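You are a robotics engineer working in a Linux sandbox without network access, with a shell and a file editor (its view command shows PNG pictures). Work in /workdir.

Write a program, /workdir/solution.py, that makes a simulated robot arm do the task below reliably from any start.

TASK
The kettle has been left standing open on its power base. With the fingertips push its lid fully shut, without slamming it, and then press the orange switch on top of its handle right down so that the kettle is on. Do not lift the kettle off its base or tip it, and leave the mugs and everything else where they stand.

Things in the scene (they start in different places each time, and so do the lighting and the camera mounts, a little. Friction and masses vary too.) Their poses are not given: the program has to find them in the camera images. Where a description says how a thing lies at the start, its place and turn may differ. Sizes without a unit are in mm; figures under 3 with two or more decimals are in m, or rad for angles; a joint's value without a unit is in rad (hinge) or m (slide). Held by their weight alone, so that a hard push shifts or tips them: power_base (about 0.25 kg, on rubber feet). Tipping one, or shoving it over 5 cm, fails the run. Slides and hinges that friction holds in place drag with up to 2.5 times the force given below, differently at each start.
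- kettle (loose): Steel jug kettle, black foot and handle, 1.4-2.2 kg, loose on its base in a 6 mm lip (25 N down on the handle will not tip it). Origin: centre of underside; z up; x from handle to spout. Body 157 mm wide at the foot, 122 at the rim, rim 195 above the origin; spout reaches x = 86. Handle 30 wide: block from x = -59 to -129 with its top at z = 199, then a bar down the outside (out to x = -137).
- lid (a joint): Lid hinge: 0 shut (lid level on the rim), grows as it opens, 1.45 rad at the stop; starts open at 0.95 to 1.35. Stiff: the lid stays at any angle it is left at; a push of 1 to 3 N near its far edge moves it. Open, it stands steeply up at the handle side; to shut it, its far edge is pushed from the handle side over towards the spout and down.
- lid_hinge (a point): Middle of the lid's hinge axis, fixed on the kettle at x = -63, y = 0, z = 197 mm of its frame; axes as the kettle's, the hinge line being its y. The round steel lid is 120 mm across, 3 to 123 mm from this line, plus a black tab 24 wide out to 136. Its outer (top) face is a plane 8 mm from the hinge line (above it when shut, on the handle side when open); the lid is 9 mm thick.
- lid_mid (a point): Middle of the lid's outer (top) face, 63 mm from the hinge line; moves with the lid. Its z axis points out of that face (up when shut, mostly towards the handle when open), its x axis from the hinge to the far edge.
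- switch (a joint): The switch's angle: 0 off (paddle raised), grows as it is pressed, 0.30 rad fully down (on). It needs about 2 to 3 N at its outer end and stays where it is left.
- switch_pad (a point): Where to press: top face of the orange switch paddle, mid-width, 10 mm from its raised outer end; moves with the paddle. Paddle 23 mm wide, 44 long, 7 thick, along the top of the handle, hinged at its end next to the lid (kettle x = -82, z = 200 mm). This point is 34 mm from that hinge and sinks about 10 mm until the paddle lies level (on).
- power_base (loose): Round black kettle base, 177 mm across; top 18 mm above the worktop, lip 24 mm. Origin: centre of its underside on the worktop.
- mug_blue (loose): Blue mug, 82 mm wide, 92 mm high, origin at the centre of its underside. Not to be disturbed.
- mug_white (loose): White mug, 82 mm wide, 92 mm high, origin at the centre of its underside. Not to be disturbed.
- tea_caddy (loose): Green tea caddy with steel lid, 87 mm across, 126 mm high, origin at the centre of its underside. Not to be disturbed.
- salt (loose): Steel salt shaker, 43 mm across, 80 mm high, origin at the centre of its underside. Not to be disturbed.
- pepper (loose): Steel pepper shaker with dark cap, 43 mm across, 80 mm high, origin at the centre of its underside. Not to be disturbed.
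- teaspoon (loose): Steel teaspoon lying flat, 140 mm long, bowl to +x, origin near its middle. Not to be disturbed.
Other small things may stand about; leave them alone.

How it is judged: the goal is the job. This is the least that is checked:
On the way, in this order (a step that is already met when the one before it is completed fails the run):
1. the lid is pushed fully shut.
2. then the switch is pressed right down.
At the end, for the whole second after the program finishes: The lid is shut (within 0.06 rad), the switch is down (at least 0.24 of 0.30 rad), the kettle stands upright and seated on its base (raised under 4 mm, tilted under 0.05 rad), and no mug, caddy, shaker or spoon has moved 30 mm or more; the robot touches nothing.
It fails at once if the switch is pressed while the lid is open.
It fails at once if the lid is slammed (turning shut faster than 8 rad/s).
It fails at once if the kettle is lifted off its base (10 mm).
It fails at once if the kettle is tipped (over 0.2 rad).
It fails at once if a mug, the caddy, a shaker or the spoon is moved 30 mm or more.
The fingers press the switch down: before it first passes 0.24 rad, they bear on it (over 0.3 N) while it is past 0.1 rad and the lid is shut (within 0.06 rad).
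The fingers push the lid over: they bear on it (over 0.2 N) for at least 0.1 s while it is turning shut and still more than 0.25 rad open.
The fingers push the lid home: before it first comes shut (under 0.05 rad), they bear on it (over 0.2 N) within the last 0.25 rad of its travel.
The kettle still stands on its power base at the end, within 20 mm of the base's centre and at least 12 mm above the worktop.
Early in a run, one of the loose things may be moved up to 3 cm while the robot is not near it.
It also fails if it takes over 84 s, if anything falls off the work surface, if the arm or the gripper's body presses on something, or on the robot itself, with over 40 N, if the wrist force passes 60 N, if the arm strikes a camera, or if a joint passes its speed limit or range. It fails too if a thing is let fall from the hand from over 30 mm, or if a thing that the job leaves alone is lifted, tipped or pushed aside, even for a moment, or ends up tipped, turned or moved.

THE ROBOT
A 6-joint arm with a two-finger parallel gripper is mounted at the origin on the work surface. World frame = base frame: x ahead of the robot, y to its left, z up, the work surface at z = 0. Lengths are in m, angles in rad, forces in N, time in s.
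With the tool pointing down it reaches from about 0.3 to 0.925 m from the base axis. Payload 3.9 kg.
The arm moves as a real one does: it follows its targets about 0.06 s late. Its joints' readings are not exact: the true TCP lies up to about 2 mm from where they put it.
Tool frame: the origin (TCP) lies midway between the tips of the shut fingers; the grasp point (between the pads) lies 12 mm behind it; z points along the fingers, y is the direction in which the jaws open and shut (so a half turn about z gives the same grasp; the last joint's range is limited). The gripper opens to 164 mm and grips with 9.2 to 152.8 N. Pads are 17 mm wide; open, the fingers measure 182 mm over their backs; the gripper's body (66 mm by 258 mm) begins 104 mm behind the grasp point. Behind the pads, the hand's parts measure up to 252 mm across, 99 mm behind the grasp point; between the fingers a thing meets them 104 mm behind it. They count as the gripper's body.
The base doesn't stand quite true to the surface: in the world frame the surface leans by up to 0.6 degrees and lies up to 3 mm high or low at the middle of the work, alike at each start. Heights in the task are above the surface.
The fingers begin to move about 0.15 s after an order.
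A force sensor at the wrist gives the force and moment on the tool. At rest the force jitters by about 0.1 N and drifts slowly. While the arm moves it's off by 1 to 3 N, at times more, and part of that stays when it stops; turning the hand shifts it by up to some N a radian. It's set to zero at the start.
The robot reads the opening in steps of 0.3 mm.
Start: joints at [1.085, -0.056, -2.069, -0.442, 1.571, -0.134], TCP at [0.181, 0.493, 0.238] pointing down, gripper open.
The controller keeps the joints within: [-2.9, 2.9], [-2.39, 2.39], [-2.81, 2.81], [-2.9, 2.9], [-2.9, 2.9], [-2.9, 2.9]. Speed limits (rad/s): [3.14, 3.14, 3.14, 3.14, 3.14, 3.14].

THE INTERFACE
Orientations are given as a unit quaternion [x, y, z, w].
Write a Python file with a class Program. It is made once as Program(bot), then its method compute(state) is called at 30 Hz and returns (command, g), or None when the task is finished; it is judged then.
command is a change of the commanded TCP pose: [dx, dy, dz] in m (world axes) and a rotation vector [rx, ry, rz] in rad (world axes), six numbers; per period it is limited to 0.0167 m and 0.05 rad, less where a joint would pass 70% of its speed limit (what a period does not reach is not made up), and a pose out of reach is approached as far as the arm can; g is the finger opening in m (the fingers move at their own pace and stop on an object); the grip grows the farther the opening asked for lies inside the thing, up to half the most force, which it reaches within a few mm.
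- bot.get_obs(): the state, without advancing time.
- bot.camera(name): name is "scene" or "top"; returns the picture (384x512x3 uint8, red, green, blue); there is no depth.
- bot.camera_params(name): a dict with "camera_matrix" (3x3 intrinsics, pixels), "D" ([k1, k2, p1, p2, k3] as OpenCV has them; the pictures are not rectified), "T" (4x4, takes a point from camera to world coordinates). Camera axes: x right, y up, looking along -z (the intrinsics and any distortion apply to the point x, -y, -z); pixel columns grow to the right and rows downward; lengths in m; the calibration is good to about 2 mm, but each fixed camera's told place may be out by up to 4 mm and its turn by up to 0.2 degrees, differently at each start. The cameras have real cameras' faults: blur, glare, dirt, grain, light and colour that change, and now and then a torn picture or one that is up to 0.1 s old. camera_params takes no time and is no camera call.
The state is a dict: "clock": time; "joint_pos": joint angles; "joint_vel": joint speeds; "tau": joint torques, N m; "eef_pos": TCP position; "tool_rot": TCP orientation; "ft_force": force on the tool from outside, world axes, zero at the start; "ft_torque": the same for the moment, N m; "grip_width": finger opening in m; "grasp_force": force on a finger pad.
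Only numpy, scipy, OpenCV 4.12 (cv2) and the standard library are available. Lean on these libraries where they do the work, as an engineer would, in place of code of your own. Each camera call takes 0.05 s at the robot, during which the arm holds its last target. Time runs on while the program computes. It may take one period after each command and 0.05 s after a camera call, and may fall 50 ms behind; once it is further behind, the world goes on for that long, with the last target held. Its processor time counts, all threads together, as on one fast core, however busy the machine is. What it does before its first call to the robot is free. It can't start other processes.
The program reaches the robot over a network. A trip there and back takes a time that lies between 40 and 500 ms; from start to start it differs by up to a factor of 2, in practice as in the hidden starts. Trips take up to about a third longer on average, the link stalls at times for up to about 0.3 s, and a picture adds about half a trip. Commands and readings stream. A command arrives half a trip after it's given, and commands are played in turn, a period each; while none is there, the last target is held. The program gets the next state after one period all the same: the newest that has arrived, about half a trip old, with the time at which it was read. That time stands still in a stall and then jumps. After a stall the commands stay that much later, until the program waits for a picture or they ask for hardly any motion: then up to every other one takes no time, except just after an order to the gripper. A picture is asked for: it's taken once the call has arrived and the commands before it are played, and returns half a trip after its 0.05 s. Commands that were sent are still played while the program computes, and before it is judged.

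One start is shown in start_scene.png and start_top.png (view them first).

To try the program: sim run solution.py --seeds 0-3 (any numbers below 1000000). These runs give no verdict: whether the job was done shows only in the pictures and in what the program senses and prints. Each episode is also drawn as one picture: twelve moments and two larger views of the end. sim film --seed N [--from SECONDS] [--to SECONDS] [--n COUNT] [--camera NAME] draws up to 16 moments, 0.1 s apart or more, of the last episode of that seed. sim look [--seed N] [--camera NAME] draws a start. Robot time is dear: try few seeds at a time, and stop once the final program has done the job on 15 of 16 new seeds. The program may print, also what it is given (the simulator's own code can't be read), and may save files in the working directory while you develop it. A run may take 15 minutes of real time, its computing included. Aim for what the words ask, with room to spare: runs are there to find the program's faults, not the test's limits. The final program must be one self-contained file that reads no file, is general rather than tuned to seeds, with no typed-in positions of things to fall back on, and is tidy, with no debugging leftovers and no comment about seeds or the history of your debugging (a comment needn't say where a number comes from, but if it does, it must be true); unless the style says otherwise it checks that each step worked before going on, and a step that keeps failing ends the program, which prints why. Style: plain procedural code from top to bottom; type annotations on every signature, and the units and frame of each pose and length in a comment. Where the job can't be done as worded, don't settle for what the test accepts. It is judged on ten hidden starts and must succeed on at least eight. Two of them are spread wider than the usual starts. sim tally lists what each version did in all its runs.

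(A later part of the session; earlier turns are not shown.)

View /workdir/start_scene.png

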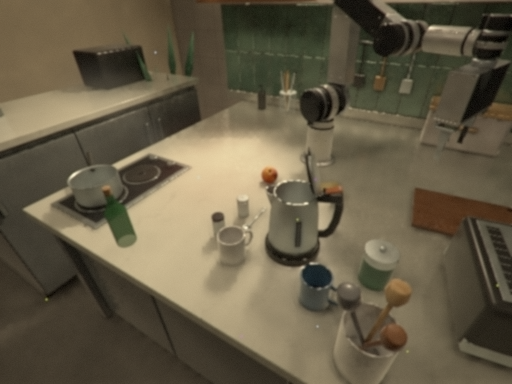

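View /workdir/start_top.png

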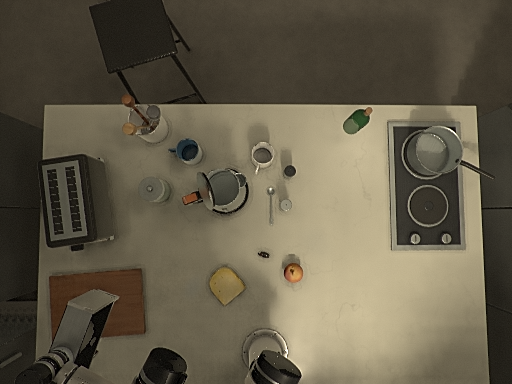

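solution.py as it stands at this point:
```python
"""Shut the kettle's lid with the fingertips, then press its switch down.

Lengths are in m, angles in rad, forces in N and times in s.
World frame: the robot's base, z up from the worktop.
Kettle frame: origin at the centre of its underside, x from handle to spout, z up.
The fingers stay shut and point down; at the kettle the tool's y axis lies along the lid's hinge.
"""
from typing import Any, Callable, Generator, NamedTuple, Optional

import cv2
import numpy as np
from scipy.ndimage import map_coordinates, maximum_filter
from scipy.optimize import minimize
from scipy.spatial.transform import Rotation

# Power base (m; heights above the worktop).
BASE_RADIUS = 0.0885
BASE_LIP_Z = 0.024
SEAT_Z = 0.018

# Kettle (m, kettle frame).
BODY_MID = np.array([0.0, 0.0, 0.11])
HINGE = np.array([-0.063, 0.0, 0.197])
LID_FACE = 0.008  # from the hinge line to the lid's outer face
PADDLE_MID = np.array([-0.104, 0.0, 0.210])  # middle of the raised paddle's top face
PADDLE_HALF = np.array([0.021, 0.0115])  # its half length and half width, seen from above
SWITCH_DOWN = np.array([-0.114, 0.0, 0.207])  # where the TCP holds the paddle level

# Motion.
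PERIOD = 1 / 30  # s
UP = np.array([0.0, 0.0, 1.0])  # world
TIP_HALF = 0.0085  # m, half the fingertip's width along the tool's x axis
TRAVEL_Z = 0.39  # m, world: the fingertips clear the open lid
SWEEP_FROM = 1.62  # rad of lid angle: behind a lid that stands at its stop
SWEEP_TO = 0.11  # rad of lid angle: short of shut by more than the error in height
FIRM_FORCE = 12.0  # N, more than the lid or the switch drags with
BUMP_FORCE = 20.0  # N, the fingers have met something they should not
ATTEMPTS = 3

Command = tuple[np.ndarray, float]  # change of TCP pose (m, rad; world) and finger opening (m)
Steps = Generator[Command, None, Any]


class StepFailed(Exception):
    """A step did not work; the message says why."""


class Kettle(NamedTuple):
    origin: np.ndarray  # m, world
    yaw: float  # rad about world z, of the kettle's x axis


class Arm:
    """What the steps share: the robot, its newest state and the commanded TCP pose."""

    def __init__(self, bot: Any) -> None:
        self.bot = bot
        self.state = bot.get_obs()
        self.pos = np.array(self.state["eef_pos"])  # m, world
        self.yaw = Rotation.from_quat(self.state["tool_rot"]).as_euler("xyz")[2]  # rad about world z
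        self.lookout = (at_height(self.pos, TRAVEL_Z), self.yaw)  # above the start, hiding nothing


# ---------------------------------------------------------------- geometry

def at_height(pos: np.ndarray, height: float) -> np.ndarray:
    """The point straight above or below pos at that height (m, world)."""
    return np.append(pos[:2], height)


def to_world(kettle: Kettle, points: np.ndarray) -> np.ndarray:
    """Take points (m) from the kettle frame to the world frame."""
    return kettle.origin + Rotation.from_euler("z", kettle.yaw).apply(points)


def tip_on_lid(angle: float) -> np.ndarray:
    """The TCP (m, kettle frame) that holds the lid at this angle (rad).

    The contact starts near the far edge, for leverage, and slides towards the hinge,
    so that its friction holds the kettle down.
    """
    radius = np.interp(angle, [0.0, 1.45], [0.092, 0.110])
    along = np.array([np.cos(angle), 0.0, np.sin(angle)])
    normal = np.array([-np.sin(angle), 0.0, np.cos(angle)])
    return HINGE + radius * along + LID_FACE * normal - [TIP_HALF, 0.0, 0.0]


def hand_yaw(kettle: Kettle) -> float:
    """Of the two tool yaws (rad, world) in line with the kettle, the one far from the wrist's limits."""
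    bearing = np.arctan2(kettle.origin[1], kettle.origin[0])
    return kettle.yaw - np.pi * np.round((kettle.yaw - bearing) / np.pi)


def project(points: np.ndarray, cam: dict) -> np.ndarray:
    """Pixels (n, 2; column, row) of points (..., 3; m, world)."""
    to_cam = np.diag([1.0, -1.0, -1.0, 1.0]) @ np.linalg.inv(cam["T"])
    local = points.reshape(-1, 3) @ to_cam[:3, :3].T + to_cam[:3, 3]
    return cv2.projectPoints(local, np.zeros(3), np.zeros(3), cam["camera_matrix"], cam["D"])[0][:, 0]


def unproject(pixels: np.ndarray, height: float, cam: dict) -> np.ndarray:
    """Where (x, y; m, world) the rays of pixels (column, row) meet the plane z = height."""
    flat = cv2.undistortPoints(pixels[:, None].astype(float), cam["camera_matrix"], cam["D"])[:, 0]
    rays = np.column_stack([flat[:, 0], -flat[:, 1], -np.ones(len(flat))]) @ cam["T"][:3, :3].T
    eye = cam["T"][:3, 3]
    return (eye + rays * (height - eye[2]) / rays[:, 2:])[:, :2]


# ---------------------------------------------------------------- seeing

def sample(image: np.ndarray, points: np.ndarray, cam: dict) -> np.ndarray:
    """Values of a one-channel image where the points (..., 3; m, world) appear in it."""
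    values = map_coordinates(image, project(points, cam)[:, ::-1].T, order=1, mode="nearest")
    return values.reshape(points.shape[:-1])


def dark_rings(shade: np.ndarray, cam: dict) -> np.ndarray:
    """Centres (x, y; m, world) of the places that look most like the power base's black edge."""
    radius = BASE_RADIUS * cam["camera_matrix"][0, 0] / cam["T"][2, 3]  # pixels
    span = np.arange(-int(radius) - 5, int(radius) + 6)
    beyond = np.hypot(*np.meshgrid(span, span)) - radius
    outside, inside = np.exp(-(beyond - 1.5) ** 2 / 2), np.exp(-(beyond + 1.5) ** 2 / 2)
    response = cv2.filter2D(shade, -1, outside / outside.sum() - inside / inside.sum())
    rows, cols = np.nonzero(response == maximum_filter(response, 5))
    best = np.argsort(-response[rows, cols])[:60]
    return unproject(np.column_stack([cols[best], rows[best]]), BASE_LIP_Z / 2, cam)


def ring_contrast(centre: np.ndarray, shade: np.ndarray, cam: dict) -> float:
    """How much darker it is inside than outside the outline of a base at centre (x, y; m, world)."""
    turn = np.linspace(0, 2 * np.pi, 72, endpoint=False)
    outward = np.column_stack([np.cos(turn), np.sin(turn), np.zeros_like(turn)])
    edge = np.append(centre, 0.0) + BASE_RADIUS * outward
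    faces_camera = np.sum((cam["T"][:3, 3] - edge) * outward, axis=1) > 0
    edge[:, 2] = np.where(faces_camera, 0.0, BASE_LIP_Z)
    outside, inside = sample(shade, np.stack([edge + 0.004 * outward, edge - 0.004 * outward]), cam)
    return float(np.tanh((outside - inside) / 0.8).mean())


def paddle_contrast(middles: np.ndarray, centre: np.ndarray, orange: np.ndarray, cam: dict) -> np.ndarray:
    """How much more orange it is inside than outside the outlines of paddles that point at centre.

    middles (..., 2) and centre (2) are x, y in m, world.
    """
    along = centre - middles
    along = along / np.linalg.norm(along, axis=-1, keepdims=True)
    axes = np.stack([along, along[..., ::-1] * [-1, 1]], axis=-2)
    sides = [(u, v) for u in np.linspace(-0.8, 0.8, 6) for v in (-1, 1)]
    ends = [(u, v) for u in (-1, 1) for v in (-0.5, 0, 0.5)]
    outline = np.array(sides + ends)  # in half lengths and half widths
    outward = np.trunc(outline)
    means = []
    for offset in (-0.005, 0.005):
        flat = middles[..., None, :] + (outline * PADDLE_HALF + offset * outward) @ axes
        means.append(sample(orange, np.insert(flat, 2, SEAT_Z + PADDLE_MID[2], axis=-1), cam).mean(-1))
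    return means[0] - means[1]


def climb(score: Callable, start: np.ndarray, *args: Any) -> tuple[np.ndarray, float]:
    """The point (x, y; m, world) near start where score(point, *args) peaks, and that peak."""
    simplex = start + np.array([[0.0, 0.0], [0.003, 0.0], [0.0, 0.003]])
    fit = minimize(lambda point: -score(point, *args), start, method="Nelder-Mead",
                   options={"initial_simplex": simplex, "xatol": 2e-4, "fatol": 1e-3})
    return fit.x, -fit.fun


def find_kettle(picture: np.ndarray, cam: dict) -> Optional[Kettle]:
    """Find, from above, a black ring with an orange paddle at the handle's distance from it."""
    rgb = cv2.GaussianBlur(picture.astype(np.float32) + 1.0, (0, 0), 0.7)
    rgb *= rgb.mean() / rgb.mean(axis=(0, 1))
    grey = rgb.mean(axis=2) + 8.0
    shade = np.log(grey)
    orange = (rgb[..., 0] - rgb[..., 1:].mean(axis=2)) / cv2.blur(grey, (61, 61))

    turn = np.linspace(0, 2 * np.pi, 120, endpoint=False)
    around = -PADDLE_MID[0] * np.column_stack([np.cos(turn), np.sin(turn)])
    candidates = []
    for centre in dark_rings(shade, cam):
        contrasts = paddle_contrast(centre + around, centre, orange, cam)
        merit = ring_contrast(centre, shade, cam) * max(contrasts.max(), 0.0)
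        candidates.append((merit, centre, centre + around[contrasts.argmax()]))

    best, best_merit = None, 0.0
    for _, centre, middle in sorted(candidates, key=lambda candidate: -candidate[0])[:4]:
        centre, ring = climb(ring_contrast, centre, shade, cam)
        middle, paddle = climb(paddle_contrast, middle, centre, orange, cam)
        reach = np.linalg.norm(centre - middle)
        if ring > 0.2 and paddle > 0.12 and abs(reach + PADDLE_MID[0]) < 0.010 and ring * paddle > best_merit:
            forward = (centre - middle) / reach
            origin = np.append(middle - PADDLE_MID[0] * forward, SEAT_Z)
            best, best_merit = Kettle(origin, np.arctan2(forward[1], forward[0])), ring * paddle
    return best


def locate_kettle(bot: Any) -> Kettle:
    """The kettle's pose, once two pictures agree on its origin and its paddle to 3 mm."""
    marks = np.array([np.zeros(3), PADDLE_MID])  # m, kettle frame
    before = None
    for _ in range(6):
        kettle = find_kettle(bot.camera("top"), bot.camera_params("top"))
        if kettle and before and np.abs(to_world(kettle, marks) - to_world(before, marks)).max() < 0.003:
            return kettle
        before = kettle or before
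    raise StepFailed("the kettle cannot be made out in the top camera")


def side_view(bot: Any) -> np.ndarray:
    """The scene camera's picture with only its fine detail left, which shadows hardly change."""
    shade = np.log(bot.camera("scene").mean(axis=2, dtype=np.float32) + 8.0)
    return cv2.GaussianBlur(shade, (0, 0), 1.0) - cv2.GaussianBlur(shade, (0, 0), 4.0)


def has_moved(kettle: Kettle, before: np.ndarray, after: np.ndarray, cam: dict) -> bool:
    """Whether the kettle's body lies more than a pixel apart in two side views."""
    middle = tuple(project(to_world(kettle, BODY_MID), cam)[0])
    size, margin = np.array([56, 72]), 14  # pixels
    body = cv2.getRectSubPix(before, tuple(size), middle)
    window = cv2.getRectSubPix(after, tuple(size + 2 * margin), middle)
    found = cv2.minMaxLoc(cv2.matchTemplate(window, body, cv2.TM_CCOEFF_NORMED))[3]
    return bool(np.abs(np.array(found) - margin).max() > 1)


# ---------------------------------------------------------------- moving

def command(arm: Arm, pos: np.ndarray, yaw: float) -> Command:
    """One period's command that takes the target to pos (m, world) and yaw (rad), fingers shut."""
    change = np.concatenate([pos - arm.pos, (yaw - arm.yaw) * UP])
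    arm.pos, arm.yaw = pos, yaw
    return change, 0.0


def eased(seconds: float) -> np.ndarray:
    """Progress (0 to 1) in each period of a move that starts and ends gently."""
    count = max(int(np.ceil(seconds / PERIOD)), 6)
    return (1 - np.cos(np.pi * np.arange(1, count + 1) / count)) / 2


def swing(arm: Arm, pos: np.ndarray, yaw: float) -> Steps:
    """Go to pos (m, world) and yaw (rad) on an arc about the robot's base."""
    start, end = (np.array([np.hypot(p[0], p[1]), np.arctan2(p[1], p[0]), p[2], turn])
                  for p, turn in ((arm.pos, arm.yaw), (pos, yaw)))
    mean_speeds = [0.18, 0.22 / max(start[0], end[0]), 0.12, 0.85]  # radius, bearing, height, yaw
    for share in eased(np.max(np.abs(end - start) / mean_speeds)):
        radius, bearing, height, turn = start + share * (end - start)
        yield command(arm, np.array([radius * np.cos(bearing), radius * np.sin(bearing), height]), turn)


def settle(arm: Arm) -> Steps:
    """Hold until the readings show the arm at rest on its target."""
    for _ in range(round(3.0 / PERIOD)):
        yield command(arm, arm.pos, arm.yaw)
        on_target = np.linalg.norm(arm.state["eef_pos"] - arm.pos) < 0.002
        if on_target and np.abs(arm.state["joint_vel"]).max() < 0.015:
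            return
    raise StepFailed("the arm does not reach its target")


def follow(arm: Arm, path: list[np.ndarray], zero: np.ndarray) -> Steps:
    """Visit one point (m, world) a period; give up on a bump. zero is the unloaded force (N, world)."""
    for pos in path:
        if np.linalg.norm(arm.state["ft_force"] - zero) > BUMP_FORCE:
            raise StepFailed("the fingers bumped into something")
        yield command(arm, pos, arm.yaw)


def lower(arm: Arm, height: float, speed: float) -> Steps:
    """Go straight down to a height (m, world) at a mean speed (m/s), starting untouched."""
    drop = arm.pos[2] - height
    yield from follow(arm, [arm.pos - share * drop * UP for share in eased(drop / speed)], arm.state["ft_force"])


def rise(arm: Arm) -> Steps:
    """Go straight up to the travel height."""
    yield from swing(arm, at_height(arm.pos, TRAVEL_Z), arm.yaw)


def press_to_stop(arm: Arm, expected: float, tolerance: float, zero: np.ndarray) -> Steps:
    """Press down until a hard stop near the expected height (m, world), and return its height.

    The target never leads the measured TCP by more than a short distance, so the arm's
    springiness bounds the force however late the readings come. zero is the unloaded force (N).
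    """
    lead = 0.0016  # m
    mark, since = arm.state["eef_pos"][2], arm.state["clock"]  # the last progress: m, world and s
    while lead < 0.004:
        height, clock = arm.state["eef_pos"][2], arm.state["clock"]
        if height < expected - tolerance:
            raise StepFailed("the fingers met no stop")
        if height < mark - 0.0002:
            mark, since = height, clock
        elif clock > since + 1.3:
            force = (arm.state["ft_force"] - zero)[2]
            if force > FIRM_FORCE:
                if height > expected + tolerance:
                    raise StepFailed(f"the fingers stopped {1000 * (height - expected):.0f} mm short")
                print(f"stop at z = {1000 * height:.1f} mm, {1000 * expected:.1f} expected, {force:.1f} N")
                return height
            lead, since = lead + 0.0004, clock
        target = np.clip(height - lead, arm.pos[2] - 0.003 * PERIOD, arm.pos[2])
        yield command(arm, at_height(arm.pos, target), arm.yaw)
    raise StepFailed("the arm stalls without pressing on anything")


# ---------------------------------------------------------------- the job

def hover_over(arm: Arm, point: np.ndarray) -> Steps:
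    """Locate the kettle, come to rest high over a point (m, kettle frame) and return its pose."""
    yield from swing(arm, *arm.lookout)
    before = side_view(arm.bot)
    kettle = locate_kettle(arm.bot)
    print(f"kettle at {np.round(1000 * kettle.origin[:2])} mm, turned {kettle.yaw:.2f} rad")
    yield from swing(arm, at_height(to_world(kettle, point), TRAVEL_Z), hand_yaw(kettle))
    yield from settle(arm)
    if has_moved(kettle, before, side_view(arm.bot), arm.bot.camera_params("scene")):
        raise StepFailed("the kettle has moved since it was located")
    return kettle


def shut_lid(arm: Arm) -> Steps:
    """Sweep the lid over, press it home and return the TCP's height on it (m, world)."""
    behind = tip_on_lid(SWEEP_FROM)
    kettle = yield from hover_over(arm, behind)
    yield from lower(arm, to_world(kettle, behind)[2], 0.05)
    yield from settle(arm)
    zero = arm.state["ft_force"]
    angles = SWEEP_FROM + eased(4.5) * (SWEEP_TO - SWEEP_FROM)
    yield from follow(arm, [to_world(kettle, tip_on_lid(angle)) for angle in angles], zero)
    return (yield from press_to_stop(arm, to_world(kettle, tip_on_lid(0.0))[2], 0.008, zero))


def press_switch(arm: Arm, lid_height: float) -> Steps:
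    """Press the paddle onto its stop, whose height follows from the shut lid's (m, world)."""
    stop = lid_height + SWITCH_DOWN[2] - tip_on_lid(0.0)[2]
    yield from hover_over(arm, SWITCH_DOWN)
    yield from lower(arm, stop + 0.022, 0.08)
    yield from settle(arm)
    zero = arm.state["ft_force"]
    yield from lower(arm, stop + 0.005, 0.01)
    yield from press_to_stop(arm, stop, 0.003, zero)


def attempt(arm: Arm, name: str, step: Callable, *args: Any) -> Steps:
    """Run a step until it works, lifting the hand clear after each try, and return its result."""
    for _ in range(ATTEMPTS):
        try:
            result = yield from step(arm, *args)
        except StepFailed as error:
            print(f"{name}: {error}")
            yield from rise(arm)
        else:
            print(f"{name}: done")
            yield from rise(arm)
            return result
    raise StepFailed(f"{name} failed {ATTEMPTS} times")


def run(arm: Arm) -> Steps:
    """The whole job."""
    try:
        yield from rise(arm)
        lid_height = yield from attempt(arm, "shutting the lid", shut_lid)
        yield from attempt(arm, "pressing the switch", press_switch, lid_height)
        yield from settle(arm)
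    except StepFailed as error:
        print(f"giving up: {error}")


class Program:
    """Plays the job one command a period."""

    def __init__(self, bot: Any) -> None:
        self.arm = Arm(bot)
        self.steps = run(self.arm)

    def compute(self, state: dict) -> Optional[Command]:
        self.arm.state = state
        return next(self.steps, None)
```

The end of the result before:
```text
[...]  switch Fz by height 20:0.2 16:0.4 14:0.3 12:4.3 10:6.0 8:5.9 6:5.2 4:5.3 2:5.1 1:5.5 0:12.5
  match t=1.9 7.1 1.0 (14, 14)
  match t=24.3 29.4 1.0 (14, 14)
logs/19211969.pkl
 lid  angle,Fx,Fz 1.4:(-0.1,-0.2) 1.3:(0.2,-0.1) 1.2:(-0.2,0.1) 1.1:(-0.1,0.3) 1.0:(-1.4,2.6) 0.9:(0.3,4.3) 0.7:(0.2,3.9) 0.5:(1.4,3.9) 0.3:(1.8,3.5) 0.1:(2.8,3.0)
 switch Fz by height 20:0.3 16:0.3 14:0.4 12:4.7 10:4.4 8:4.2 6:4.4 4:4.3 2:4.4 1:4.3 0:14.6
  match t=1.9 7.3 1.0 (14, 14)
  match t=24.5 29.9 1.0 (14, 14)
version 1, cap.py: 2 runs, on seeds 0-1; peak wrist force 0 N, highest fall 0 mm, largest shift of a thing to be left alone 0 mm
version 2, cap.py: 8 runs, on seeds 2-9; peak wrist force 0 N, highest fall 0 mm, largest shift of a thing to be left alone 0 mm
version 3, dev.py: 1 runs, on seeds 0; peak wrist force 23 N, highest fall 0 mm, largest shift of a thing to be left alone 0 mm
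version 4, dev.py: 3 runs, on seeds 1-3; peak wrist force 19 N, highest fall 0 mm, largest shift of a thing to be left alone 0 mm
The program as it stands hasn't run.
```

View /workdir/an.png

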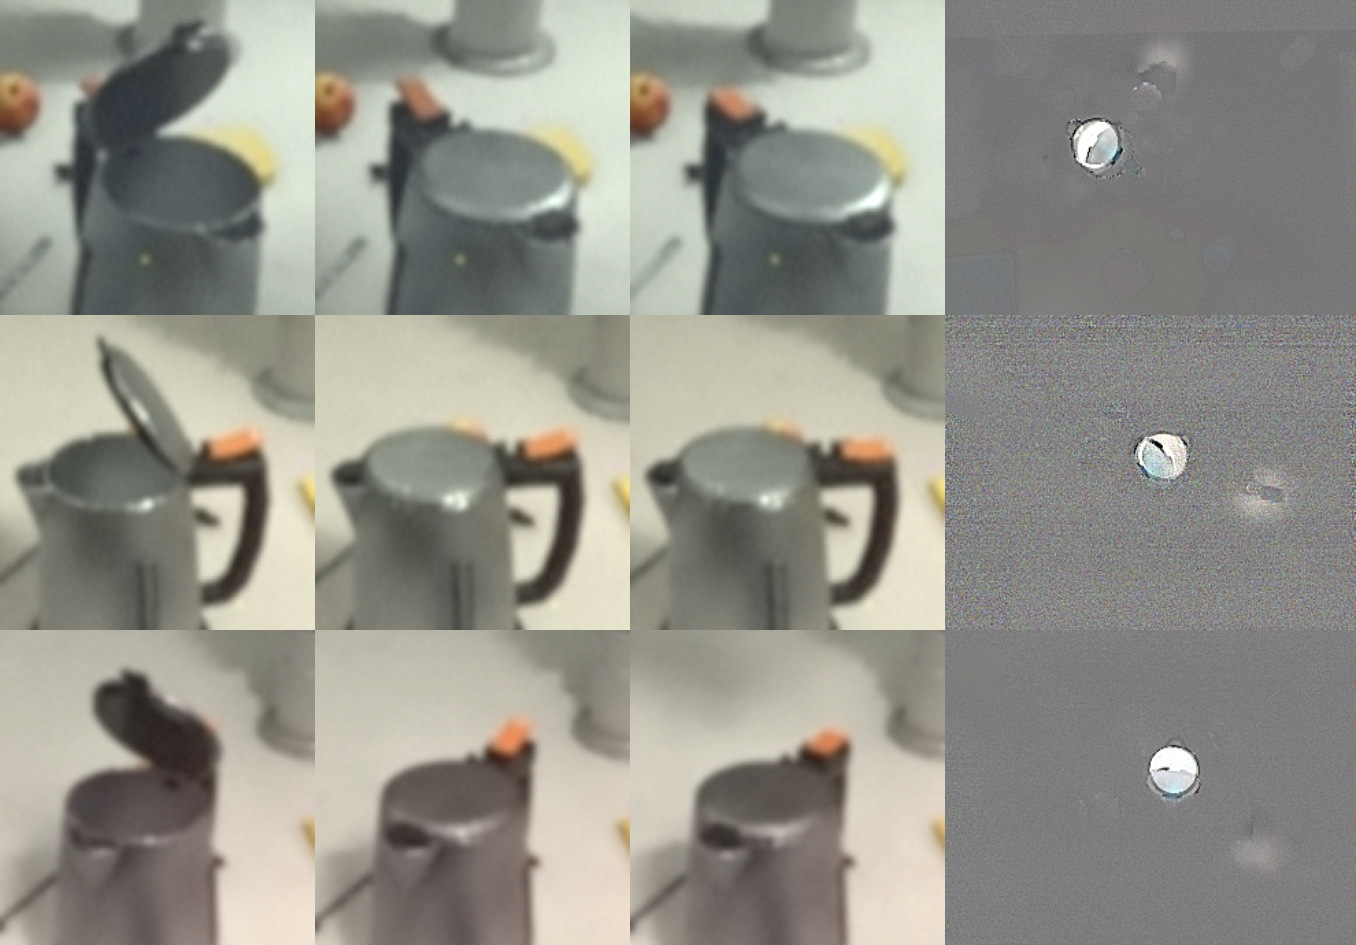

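```bash
cd /workdir; cat > st.py <<'E'
import pickle,glob,collections
from solution import *
rng=np.random.default_rng(0)
S=[]
for f in sorted(glob.glob('data/*.pkl')):
    d=pickle.load(open(f,'rb')); S.append((d['img']['top'][0],d['par']['top']))
for f in sorted(glob.glob('logs/*.pkl')):
    d=pickle.load(open(f,'rb')); S.append(([p for p in d['pics'] if p[0]=='top'][-1][2],d['par']['top']))
def glare(im,c,a):
    y,x=np.mgrid[:384,:512]; c=c+rng.normal(0,12,2); return im+a*np.exp(-((x-c[0])**2+(y-c[1])**2)/2/25**2)[...,None]
def spot(im,c):
    y,x=np.mgrid[:384,:512]; c=c+rng.normal(0,4,2); w=.6*np.exp(-((x-c[0])**2+(y-c[1])**2)/2/7**2)[...,None]; return im*(1-w)+w*60
D={'dark':lambda i,c:i*.25+rng.normal(0,4,i.shape),'bright':lambda i,c:i*1.7,'blur':lambda i,c:cv2.GaussianBlur(i,(0,0),1.5),'noise':lambda i,c:i+rng.normal(0,20,i.shape),
'glare':lambda i,c:glare(i,c,120),'spot':spot,'warm':lambda i,c:i*[1.2,1,.7],'cold':lambda i,c:i*[.75,1,1.25],'haze':lambda i,c:i*.6+80}
for n,fn in D.items():
    e=[]
    for im,cam in S:
        k=find_kettle(im,cam); p=to_world(k,PADDLE_MID)
        q=find_kettle(np.clip(fn(im.astype('f4'),project(p,cam)[0]),0,255).astype('u1'),cam)
        e.append('  - ' if q is None else '%4.1f'%(1e3*max(np.linalg.norm(to_world(q,PADDLE_MID)-p),np.linalg.norm(q.origin-k.origin))))
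    print(n.ljust(7),*e)
class B:
    def __init__(s,i):s.i=i
    def camera(s,n):return s.i
for f in sorted(glob.glob('logs/*.pkl'))[1:]:
    d=pickle.load(open(f,'rb')); sc=[p[2] for p in d['pics'] if p[0]=='scene']; k=find_kettle([p[2] for p in d['pics'] if p[0]=='top'][0],d['par']['top'])
    print([has_moved(k,side_view(B(sc[0])),side_view(B(np.roll(sc[1],s,(0,1)))),d['par']['scene']) for s in((0,0),(0,3),(3,0),(-5,8))])
E
python3 st.py
```

```text
dark     0.6  0.4  1.4  0.8  0.4  0.4  0.8  0.7  0.5  1.4  0.3  1.4  1.6  1.5
bright   2.7  6.5  2.4  5.2  6.1  0.8  2.2  0.9  7.8  0.9  3.0  2.2  5.4  4.9
blur     3.1  0.5  3.3  0.6  2.4  2.5  2.2  1.7  3.1  2.2  1.4  2.0  0.6  0.9
noise    1.4  0.4  0.5  1.1  0.5  0.9  3.6  0.3  1.4  3.8  0.6  2.1  0.8  0.3
glare    0.4   -   0.8  3.2   -   0.5  1.8  8.3  5.9  8.3  3.4  4.1  0.8  0.7
spot     0.9  0.4  0.6  0.7  0.6  2.0  0.8  1.1  1.4  0.8  1.7  1.4  1.9  0.7
warm     0.2  0.8  0.1  0.1  0.3  0.0  0.6  0.2  1.3  0.3  0.1  0.1  0.1  0.3
cold     0.0  0.1  0.1  0.0  0.2  0.0  0.3  0.2  0.1  0.1  0.0  0.1  0.2  0.2
haze      -   0.2  1.0  0.5  0.2  0.5  1.7  1.2  0.6  1.1  0.3  1.4  0.4  0.1
[False, True, True, True]
[False, True, True, True]
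[False, True, True, True]
```

```bash
cd /workdir; python3 - <<'E'
s=open('solution.py').read()
s=s.replace("ring > 0.2 and paddle > 0.12 and abs(reach + PADDLE_MID[0]) < 0.010","ring > 0.12 and paddle > 0.07 and abs(reach + PADDLE_MID[0]) < 0.012")
s=s.replace("origin = np.append(middle - PADDLE_MID[0] * forward, SEAT_Z)","origin = np.append((centre + middle - PADDLE_MID[0] * forward) / 2, SEAT_Z)")
s=s.replace('''    """Press down until a hard stop near the expected height (m, world), and return its height.''','''    """Press down to a hard stop within tolerance (m) of the expected height and return its height (m, world).''')
open('solution.py','w').write(s)
E
python3 st.py && sim run solution.py --seeds 100-103
```

```text
dark     0.6  0.4  1.0  0.3  0.5  0.3  0.5  0.7  0.4  0.7  0.2  0.9  1.0  0.6
bright   2.0  3.4  1.2  2.6  3.1  0.6  1.1  0.5  7.7  0.6  2.0  1.1  2.7  2.4
blur     2.7  2.9  3.1  0.6  2.4  2.5  1.9  1.0  2.7  1.1  0.6  1.5  0.9  1.2
noise    0.8  0.3  0.5  0.6  0.4  0.8  1.9  0.2  1.3  2.1  0.3  1.9  0.5  0.3
glare    0.3  5.4  0.5  1.7   -   0.5  0.9  4.3  6.0  4.2  2.4  2.3  0.4  0.4
spot     1.1  0.5  0.5  0.7  0.6  1.2  0.8  0.8  1.4  0.8  0.9  1.3  1.3  0.5
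warm     0.2  0.5  0.1  0.1  0.2  0.0  0.3  0.1  1.3  0.2  0.1  0.1  0.1  0.2
cold     0.0  0.1  0.1  0.0  0.1  0.0  0.2  0.1  0.1  0.1  0.0  0.1  0.1  0.2
haze     0.9  0.4  0.3  0.2  0.5  0.3  1.2  0.6  0.5  0.5  0.3  0.6  0.2  0.3
[False, True, True, True]
[False, True, True, True]
[False, True, True, True]
seed 100: ran (42.79 s, 0.54 s of it while the program computed)
  peaks (forces smoothed over 0.04 s; joint_speed as a share of its limit): {'wrist_N': 17.4, 'joint_speed': 0.21}
  printed:
    kettle at [534.  60.] mm, turned 0.87 rad
    stop at z = 225.4 mm, 223.0 expected, 15.9 N
    shutting the lid: done
    kettle at [535.  61.] mm, turned 0.87 rad
    stop at z = 227.8 mm, 227.4 expected, 13.0 N
    pressing the switch: done
seed 101: ran (54.77 s, 0.5 s of it while the program computed)
  peaks (forces smoothed over 0.04 s; joint_speed as a share of its limit): {'wrist_N': 15.67, 'joint_speed': 0.18}
  printed:
    kettle at [710.  30.] mm, turned 1.07 rad
    stop at z = 225.2 mm, 223.0 expected, 13.9 N
    shutting the lid: done
    kettle at [709.  30.] mm, turned 1.08 rad
    stop at z = 227.7 mm, 227.2 expected, 12.4 N
    pressing the switch: done
seed 102: ran (55.96 s, 0.54 s of it while the program computed)
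  peaks (forces smoothed over 0.04 s; joint_speed as a share of its limit): {'wrist_N': 17.64, 'joint_speed': 0.18}
  printed:
    kettle at [672. -22.] mm, turned 1.14 rad
    stop at z = 225.4 mm, 223.0 expected, 15.4 N
    shutting the lid: done
    kettle at [673. -23.] mm, turned 1.13 rad
    stop at z = 228.0 mm, 227.4 expected, 12.5 N
    pressing the switch: done
seed 103: ran (44.93 s, 0.53 s of it while the program computed)
  peaks (forces smoothed over 0.04 s; joint_speed as a share of its limit): {'wrist_N': 18.52, 'joint_speed': 0.21}
  printed:
    kettle at [ 580. -107.] mm, turned -0.65 rad
    stop at z = 225.9 mm, 223.0 expected, 16.2 N
    shutting the lid: done
    kettle at [ 582. -108.] mm, turned -0.65 rad
    stop at z = 227.8 mm, 227.9 expected, 14.4 N
    pressing the switch: done
seed 100 drawn, picture: /workdir/pics/film_18_100.png
seed 101 drawn, picture: /workdir/pics/film_18_101.png
seed 102 drawn, picture: /workdir/pics/film_18_102.png
seed 103 drawn, picture: /workdir/pics/film_18_103.png
4 run
```

```bash
cd /workdir; cat > ends.py <<'E'
import sys,cv2,numpy as np
ims=[]
for f in sys.argv[1:]:
    a=cv2.imread(f); v=cv2.resize(a[800:1020,790:1030],None,fx=2.5,fy=2.5,interpolation=cv2.INTER_CUBIC)
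    v=np.clip(v*(230/np.percentile(v,98)),0,255).astype('u1'); cv2.putText(v,f[-7:-4],(5,25),0,.8,(0,255,255),2); ims.append(v)
n=2 if len(ims)==4 else 3
cv2.imwrite('ends.png',np.vstack([np.hstack(ims[i:i+n]) for i in range(0,len(ims),n)]))
E
python3 ends.py pics/film_18_10?.png
```

View /workdir/ends.png

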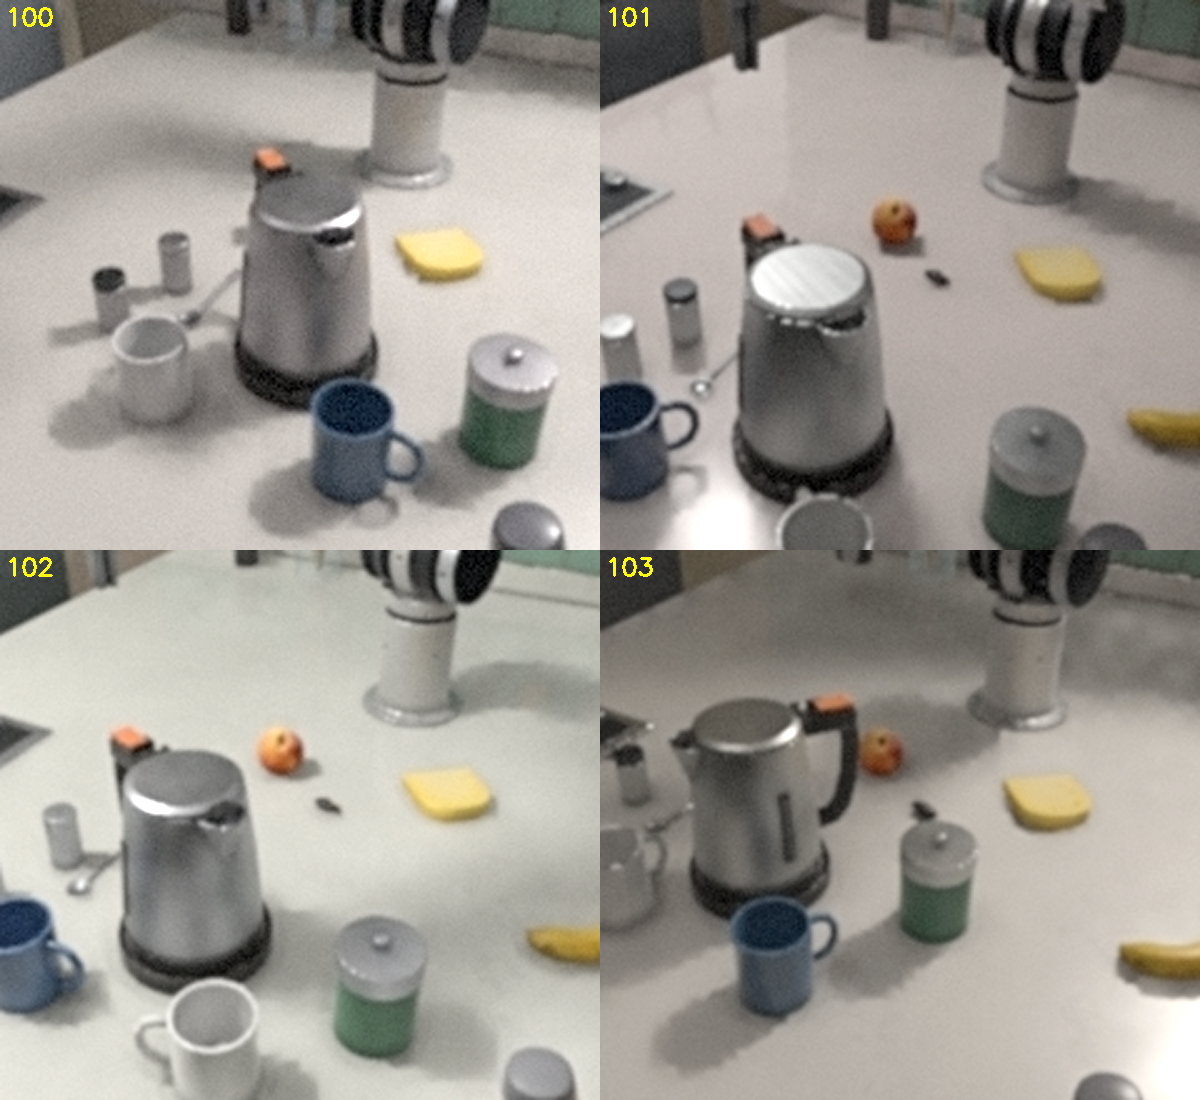

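```bash
cd /workdir; sim run solution.py --seeds 104-109 | grep -v drawn; python3 ends.py pics/film_*_10[4-9].png
```

View /workdir/ends.png

```text
seed 104: ran (45.15 s, 0.49 s of it while the program computed)
  peaks (forces smoothed over 0.04 s; joint_speed as a share of its limit): {'wrist_N': 20.42, 'joint_speed': 0.21}
  printed:
    kettle at [558.   6.] mm, turned 0.70 rad
    stop at z = 225.5 mm, 223.0 expected, 18.0 N
    shutting the lid: done
    kettle at [558.   7.] mm, turned 0.71 rad
    stop at z = 227.9 mm, 227.5 expected, 16.2 N
    pressing the switch: done
seed 105: ran (46.58 s, 0.51 s of it while the program computed)
  peaks (forces smoothed over 0.04 s; joint_speed as a share of its limit): {'wrist_N': 17.51, 'joint_speed': 0.19}
  printed:
    kettle at [612. 147.] mm, turned 1.15 rad
    stop at z = 224.9 mm, 223.0 expected, 15.4 N
    shutting the lid: done
    kettle at [612. 147.] mm, turned 1.14 rad
    stop at z = 227.5 mm, 226.9 expected, 14.6 N
    pressing the switch: done
seed 106: ran (47.15 s, 0.5 s of it while the program computed)
  peaks (forces smoothed over 0.04 s; joint_speed as a share of its limit): {'wrist_N': 21.13, 'joint_speed': 0.21}
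  printed:
    kettle at [ 525. -176.] mm, turned -0.56 rad
    stop at z = 226.1 mm, 223.0 expected, 19.0 N
    shutting the lid: done
    kettle at [ 525. -175.] mm, turned -0.55 rad
    stop at z = 228.2 mm, 228.1 expected, 16.9 N
    pressing the switch: done
seed 107: ran (40.78 s, 0.48 s of it while the program computed)
  peaks (forces smoothed over 0.04 s; joint_speed as a share of its limit): {'wrist_N': 16.44, 'joint_speed': 0.21}
  printed:
    kettle at [605. 111.] mm, turned -0.23 rad
    stop at z = 225.2 mm, 223.0 expected, 14.7 N
    shutting the lid: done
    kettle at [605. 110.] mm, turned -0.24 rad
    stop at z = 227.3 mm, 227.2 expected, 13.9 N
    pressing the switch: done
seed 108: ran (47.24 s, 0.51 s of it while the program computed)
  peaks (forces smoothed over 0.04 s; joint_speed as a share of its limit): {'wrist_N': 19.6, 'joint_speed': 0.21}
  printed:
    kettle at [559. -51.] mm, turned -0.09 rad
    stop at z = 225.7 mm, 223.0 expected, 17.8 N
    shutting the lid: done
    kettle at [559. -51.] mm, turned -0.09 rad
    stop at z = 227.9 mm, 227.7 expected, 16.6 N
    pressing the switch: done
seed 109: ran (46.05 s, 0.48 s of it while the program computed)
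  peaks (forces smoothed over 0.04 s; joint_speed as a share of its limit): {'wrist_N': 16.2, 'joint_speed': 0.25}
  printed:
    kettle at [572.  66.] mm, turned -1.03 rad
    stop at z = 225.4 mm, 223.0 expected, 14.6 N
    shutting the lid: done
    kettle at [572.  65.] mm, turned -1.04 rad
    stop at z = 227.1 mm, 227.4 expected, 14.6 N
    pressing the switch: done
6 run
```

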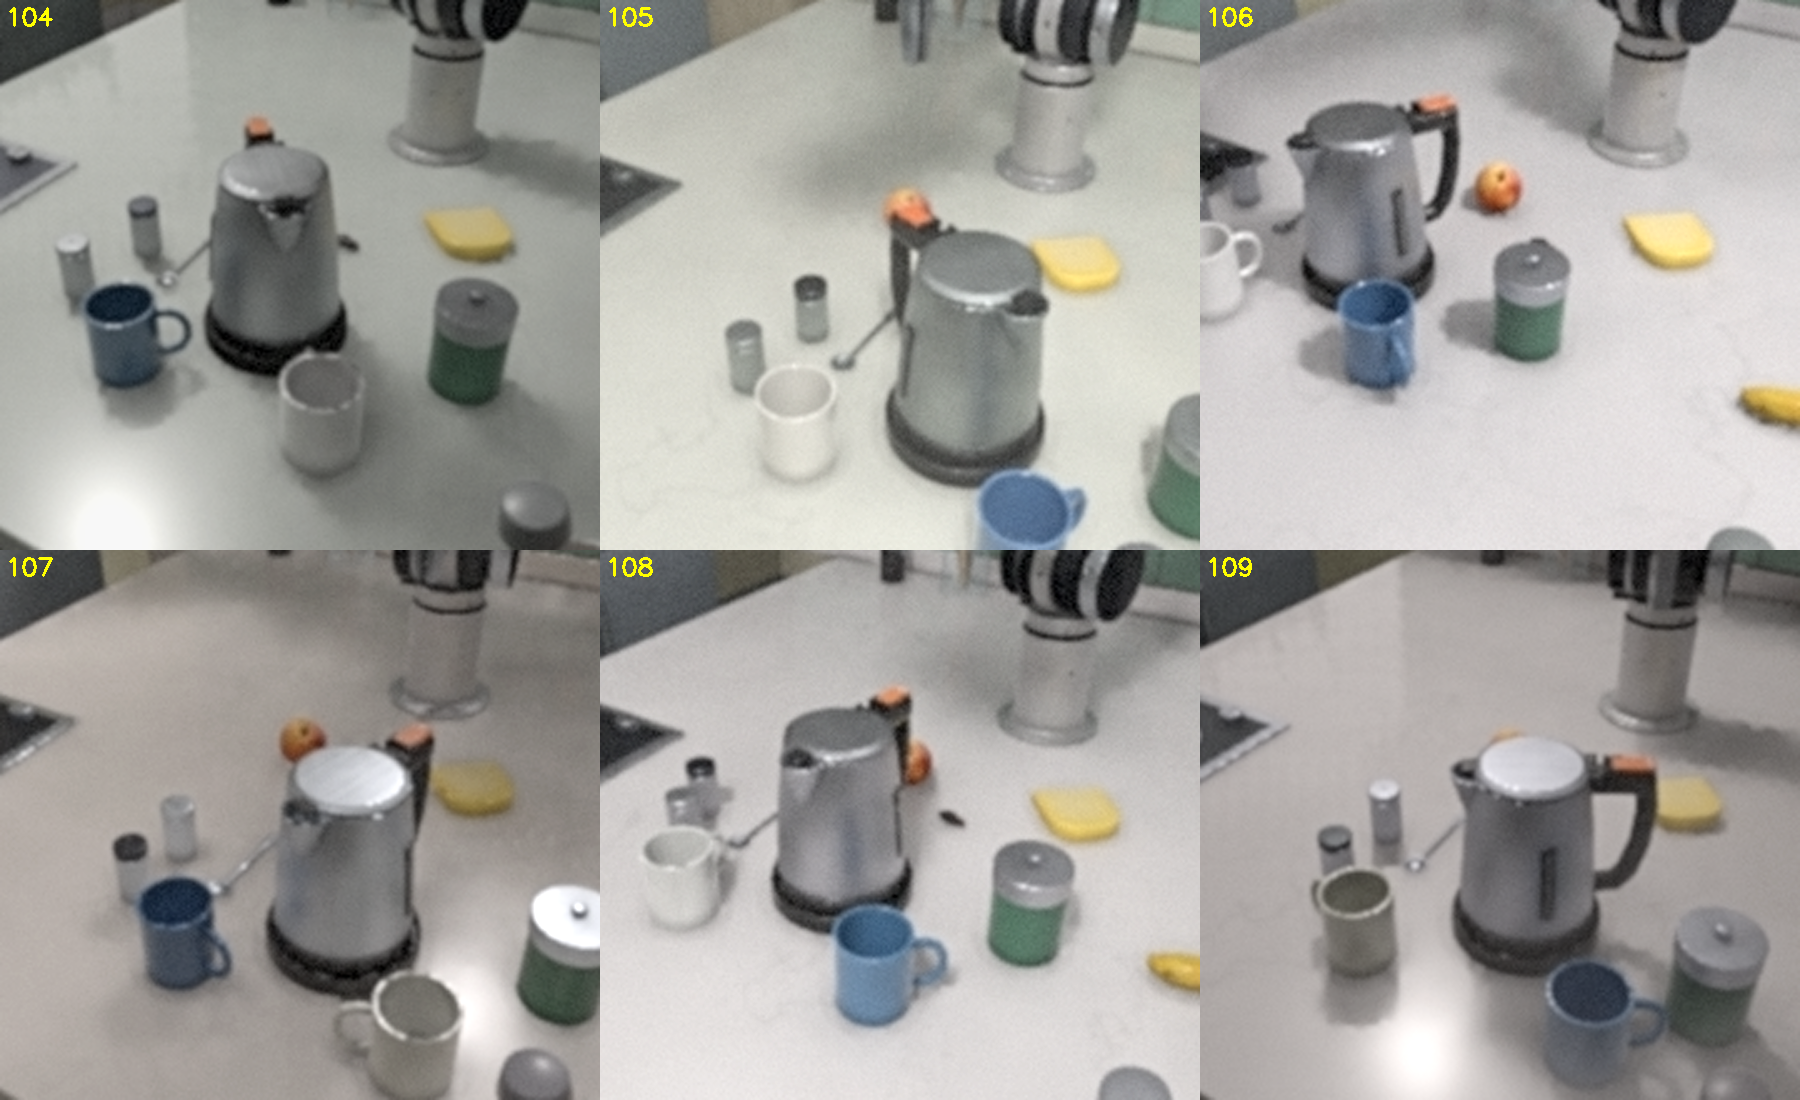

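```bash
cd /workdir; sim run solution.py --seeds 110-115 | grep -v drawn; python3 ends.py pics/film_*_11[0-5].png; sim tally
```

View /workdir/ends.png

```text
seed 110: ran (42.73 s, 0.51 s of it while the program computed)
  peaks (forces smoothed over 0.04 s; joint_speed as a share of its limit): {'wrist_N': 19.38, 'joint_speed': 0.28}
  printed:
    kettle at [478.  84.] mm, turned -1.31 rad
    stop at z = 225.6 mm, 223.0 expected, 17.9 N
    shutting the lid: done
    kettle at [478.  83.] mm, turned -1.31 rad
    stop at z = 227.0 mm, 227.6 expected, 13.7 N
    pressing the switch: done
seed 111: ran (45.53 s, 0.52 s of it while the program computed)
  peaks (forces smoothed over 0.04 s; joint_speed as a share of its limit): {'wrist_N': 16.7, 'joint_speed': 0.18}
  printed:
    kettle at [ 613. -169.] mm, turned 0.87 rad
    stop at z = 226.0 mm, 223.0 expected, 14.7 N
    shutting the lid: done
    kettle at [ 614. -169.] mm, turned 0.87 rad
    stop at z = 228.2 mm, 228.0 expected, 12.7 N
    pressing the switch: done
seed 112: ran (48.55 s, 0.47 s of it while the program computed)
  peaks (forces smoothed over 0.04 s; joint_speed as a share of its limit): {'wrist_N': 21.75, 'joint_speed': 0.21}
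  printed:
    kettle at [521. -16.] mm, turned 0.98 rad
    stop at z = 225.6 mm, 223.0 expected, 18.7 N
    shutting the lid: done
    kettle at [522. -14.] mm, turned 0.98 rad
    stop at z = 228.1 mm, 227.6 expected, 15.0 N
    pressing the switch: done
seed 113: ran (42.18 s, 0.48 s of it while the program computed)
  peaks (forces smoothed over 0.04 s; joint_speed as a share of its limit): {'wrist_N': 16.59, 'joint_speed': 0.21}
  printed:
    kettle at [624. -67.] mm, turned -0.04 rad
    stop at z = 225.7 mm, 223.0 expected, 14.5 N
    shutting the lid: done
    kettle at [625. -67.] mm, turned -0.04 rad
    stop at z = 227.9 mm, 227.7 expected, 14.0 N
    pressing the switch: done
seed 114: ran (49.64 s, 0.47 s of it while the program computed)
  peaks (forces smoothed over 0.04 s; joint_speed as a share of its limit): {'wrist_N': 19.47, 'joint_speed': 0.21}
  printed:
    kettle at [ 563. -136.] mm, turned -0.25 rad
    stop at z = 226.0 mm, 223.0 expected, 17.4 N
    shutting the lid: done
    kettle at [ 563. -138.] mm, turned -0.26 rad
    stop at z = 228.1 mm, 228.0 expected, 15.6 N
    pressing the switch: done
seed 115: ran (46.91 s, 0.54 s of it while the program computed)
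  peaks (forces smoothed over 0.04 s; joint_speed as a share of its limit): {'wrist_N': 20.08, 'joint_speed': 0.21}
  printed:
    kettle at [558.  76.] mm, turned 0.37 rad
    stop at z = 225.3 mm, 223.0 expected, 18.9 N
    shutting the lid: done
    kettle at [559.  75.] mm, turned 0.37 rad
    stop at z = 227.7 mm, 227.3 expected, 16.5 N
    pressing the switch: done
6 run
version 1, cap.py: 2 runs, on seeds 0-1; peak wrist force 0 N, highest fall 0 mm, largest shift of a thing to be left alone 0 mm
version 2, cap.py: 8 runs, on seeds 2-9; peak wrist force 0 N, highest fall 0 mm, largest shift of a thing to be left alone 0 mm
version 3, dev.py: 1 runs, on seeds 0; peak wrist force 23 N, highest fall 0 mm, largest shift of a thing to be left alone 0 mm
version 4, dev.py: 3 runs, on seeds 1-3; peak wrist force 19 N, highest fall 0 mm, largest shift of a thing to be left alone 0 mm
version 5, solution.py as it stands: 16 runs, on seeds 100-115; peak wrist force 22 N, highest fall 0 mm, largest shift of a thing to be left alone 0 mm
```

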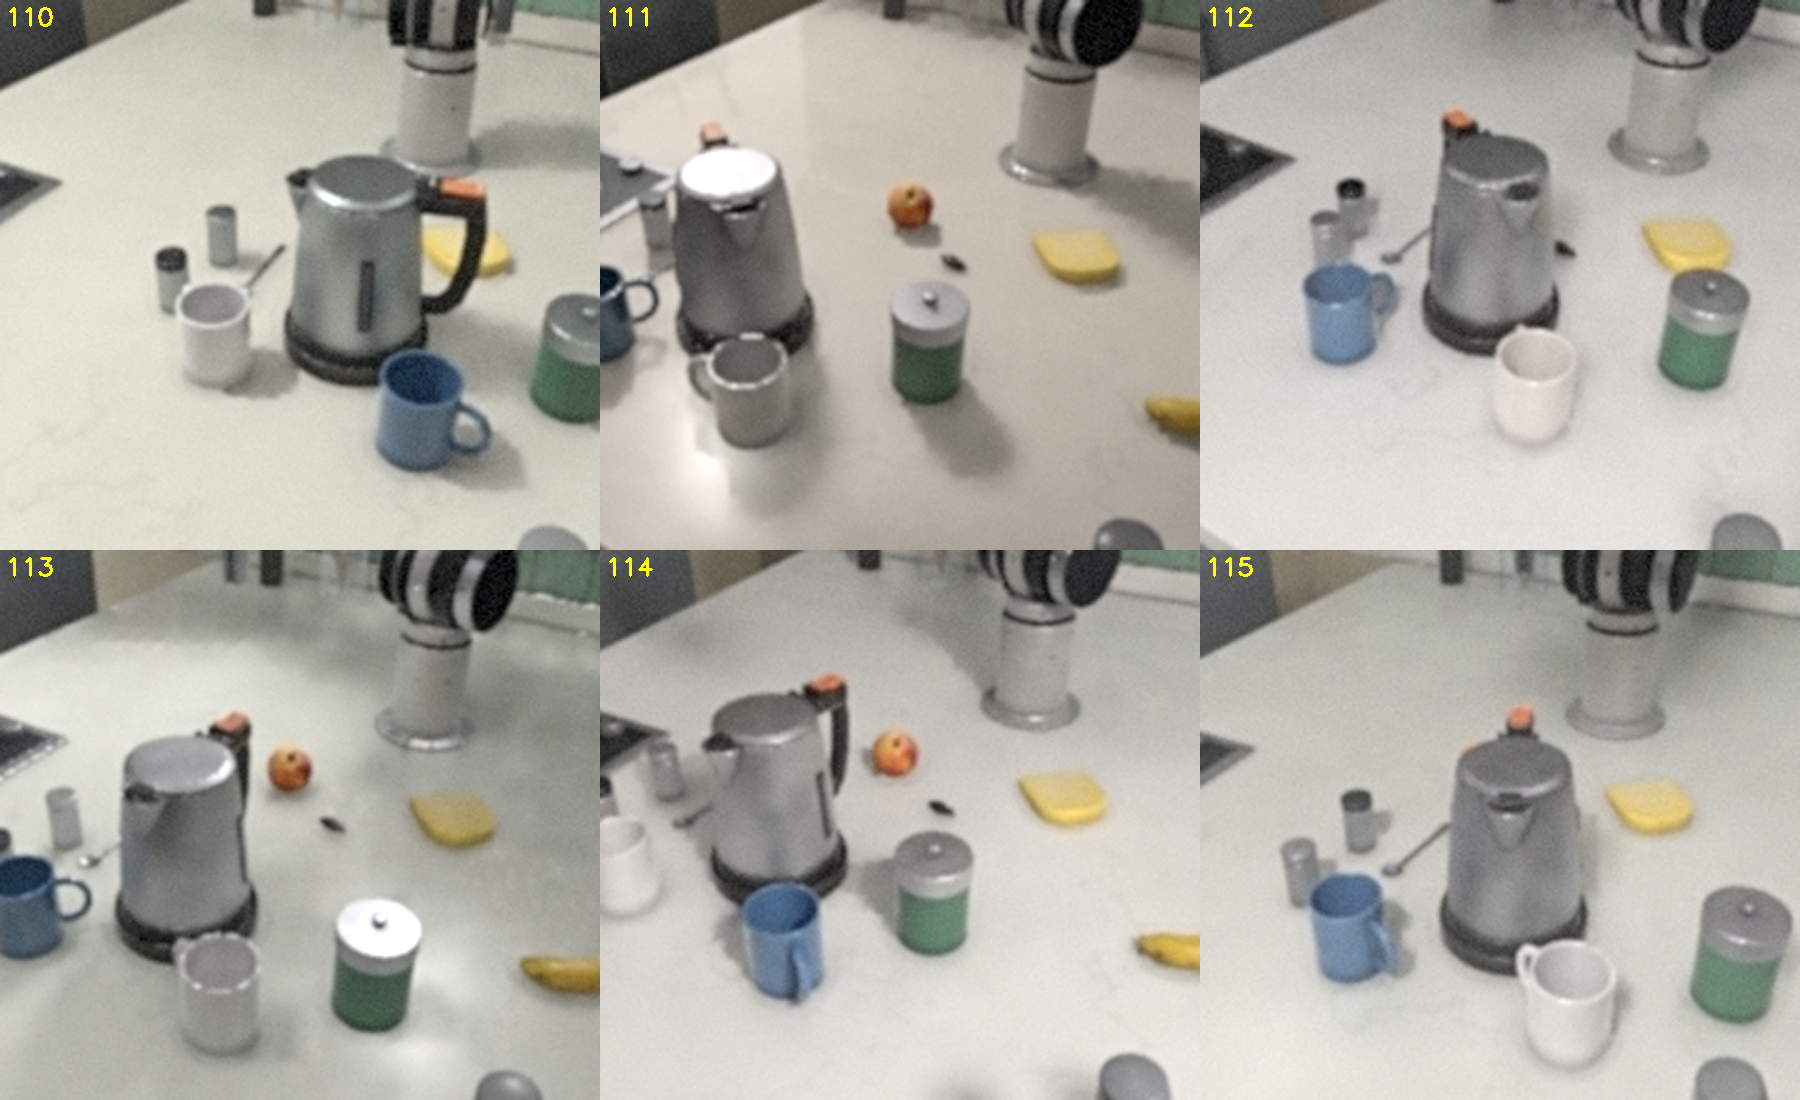

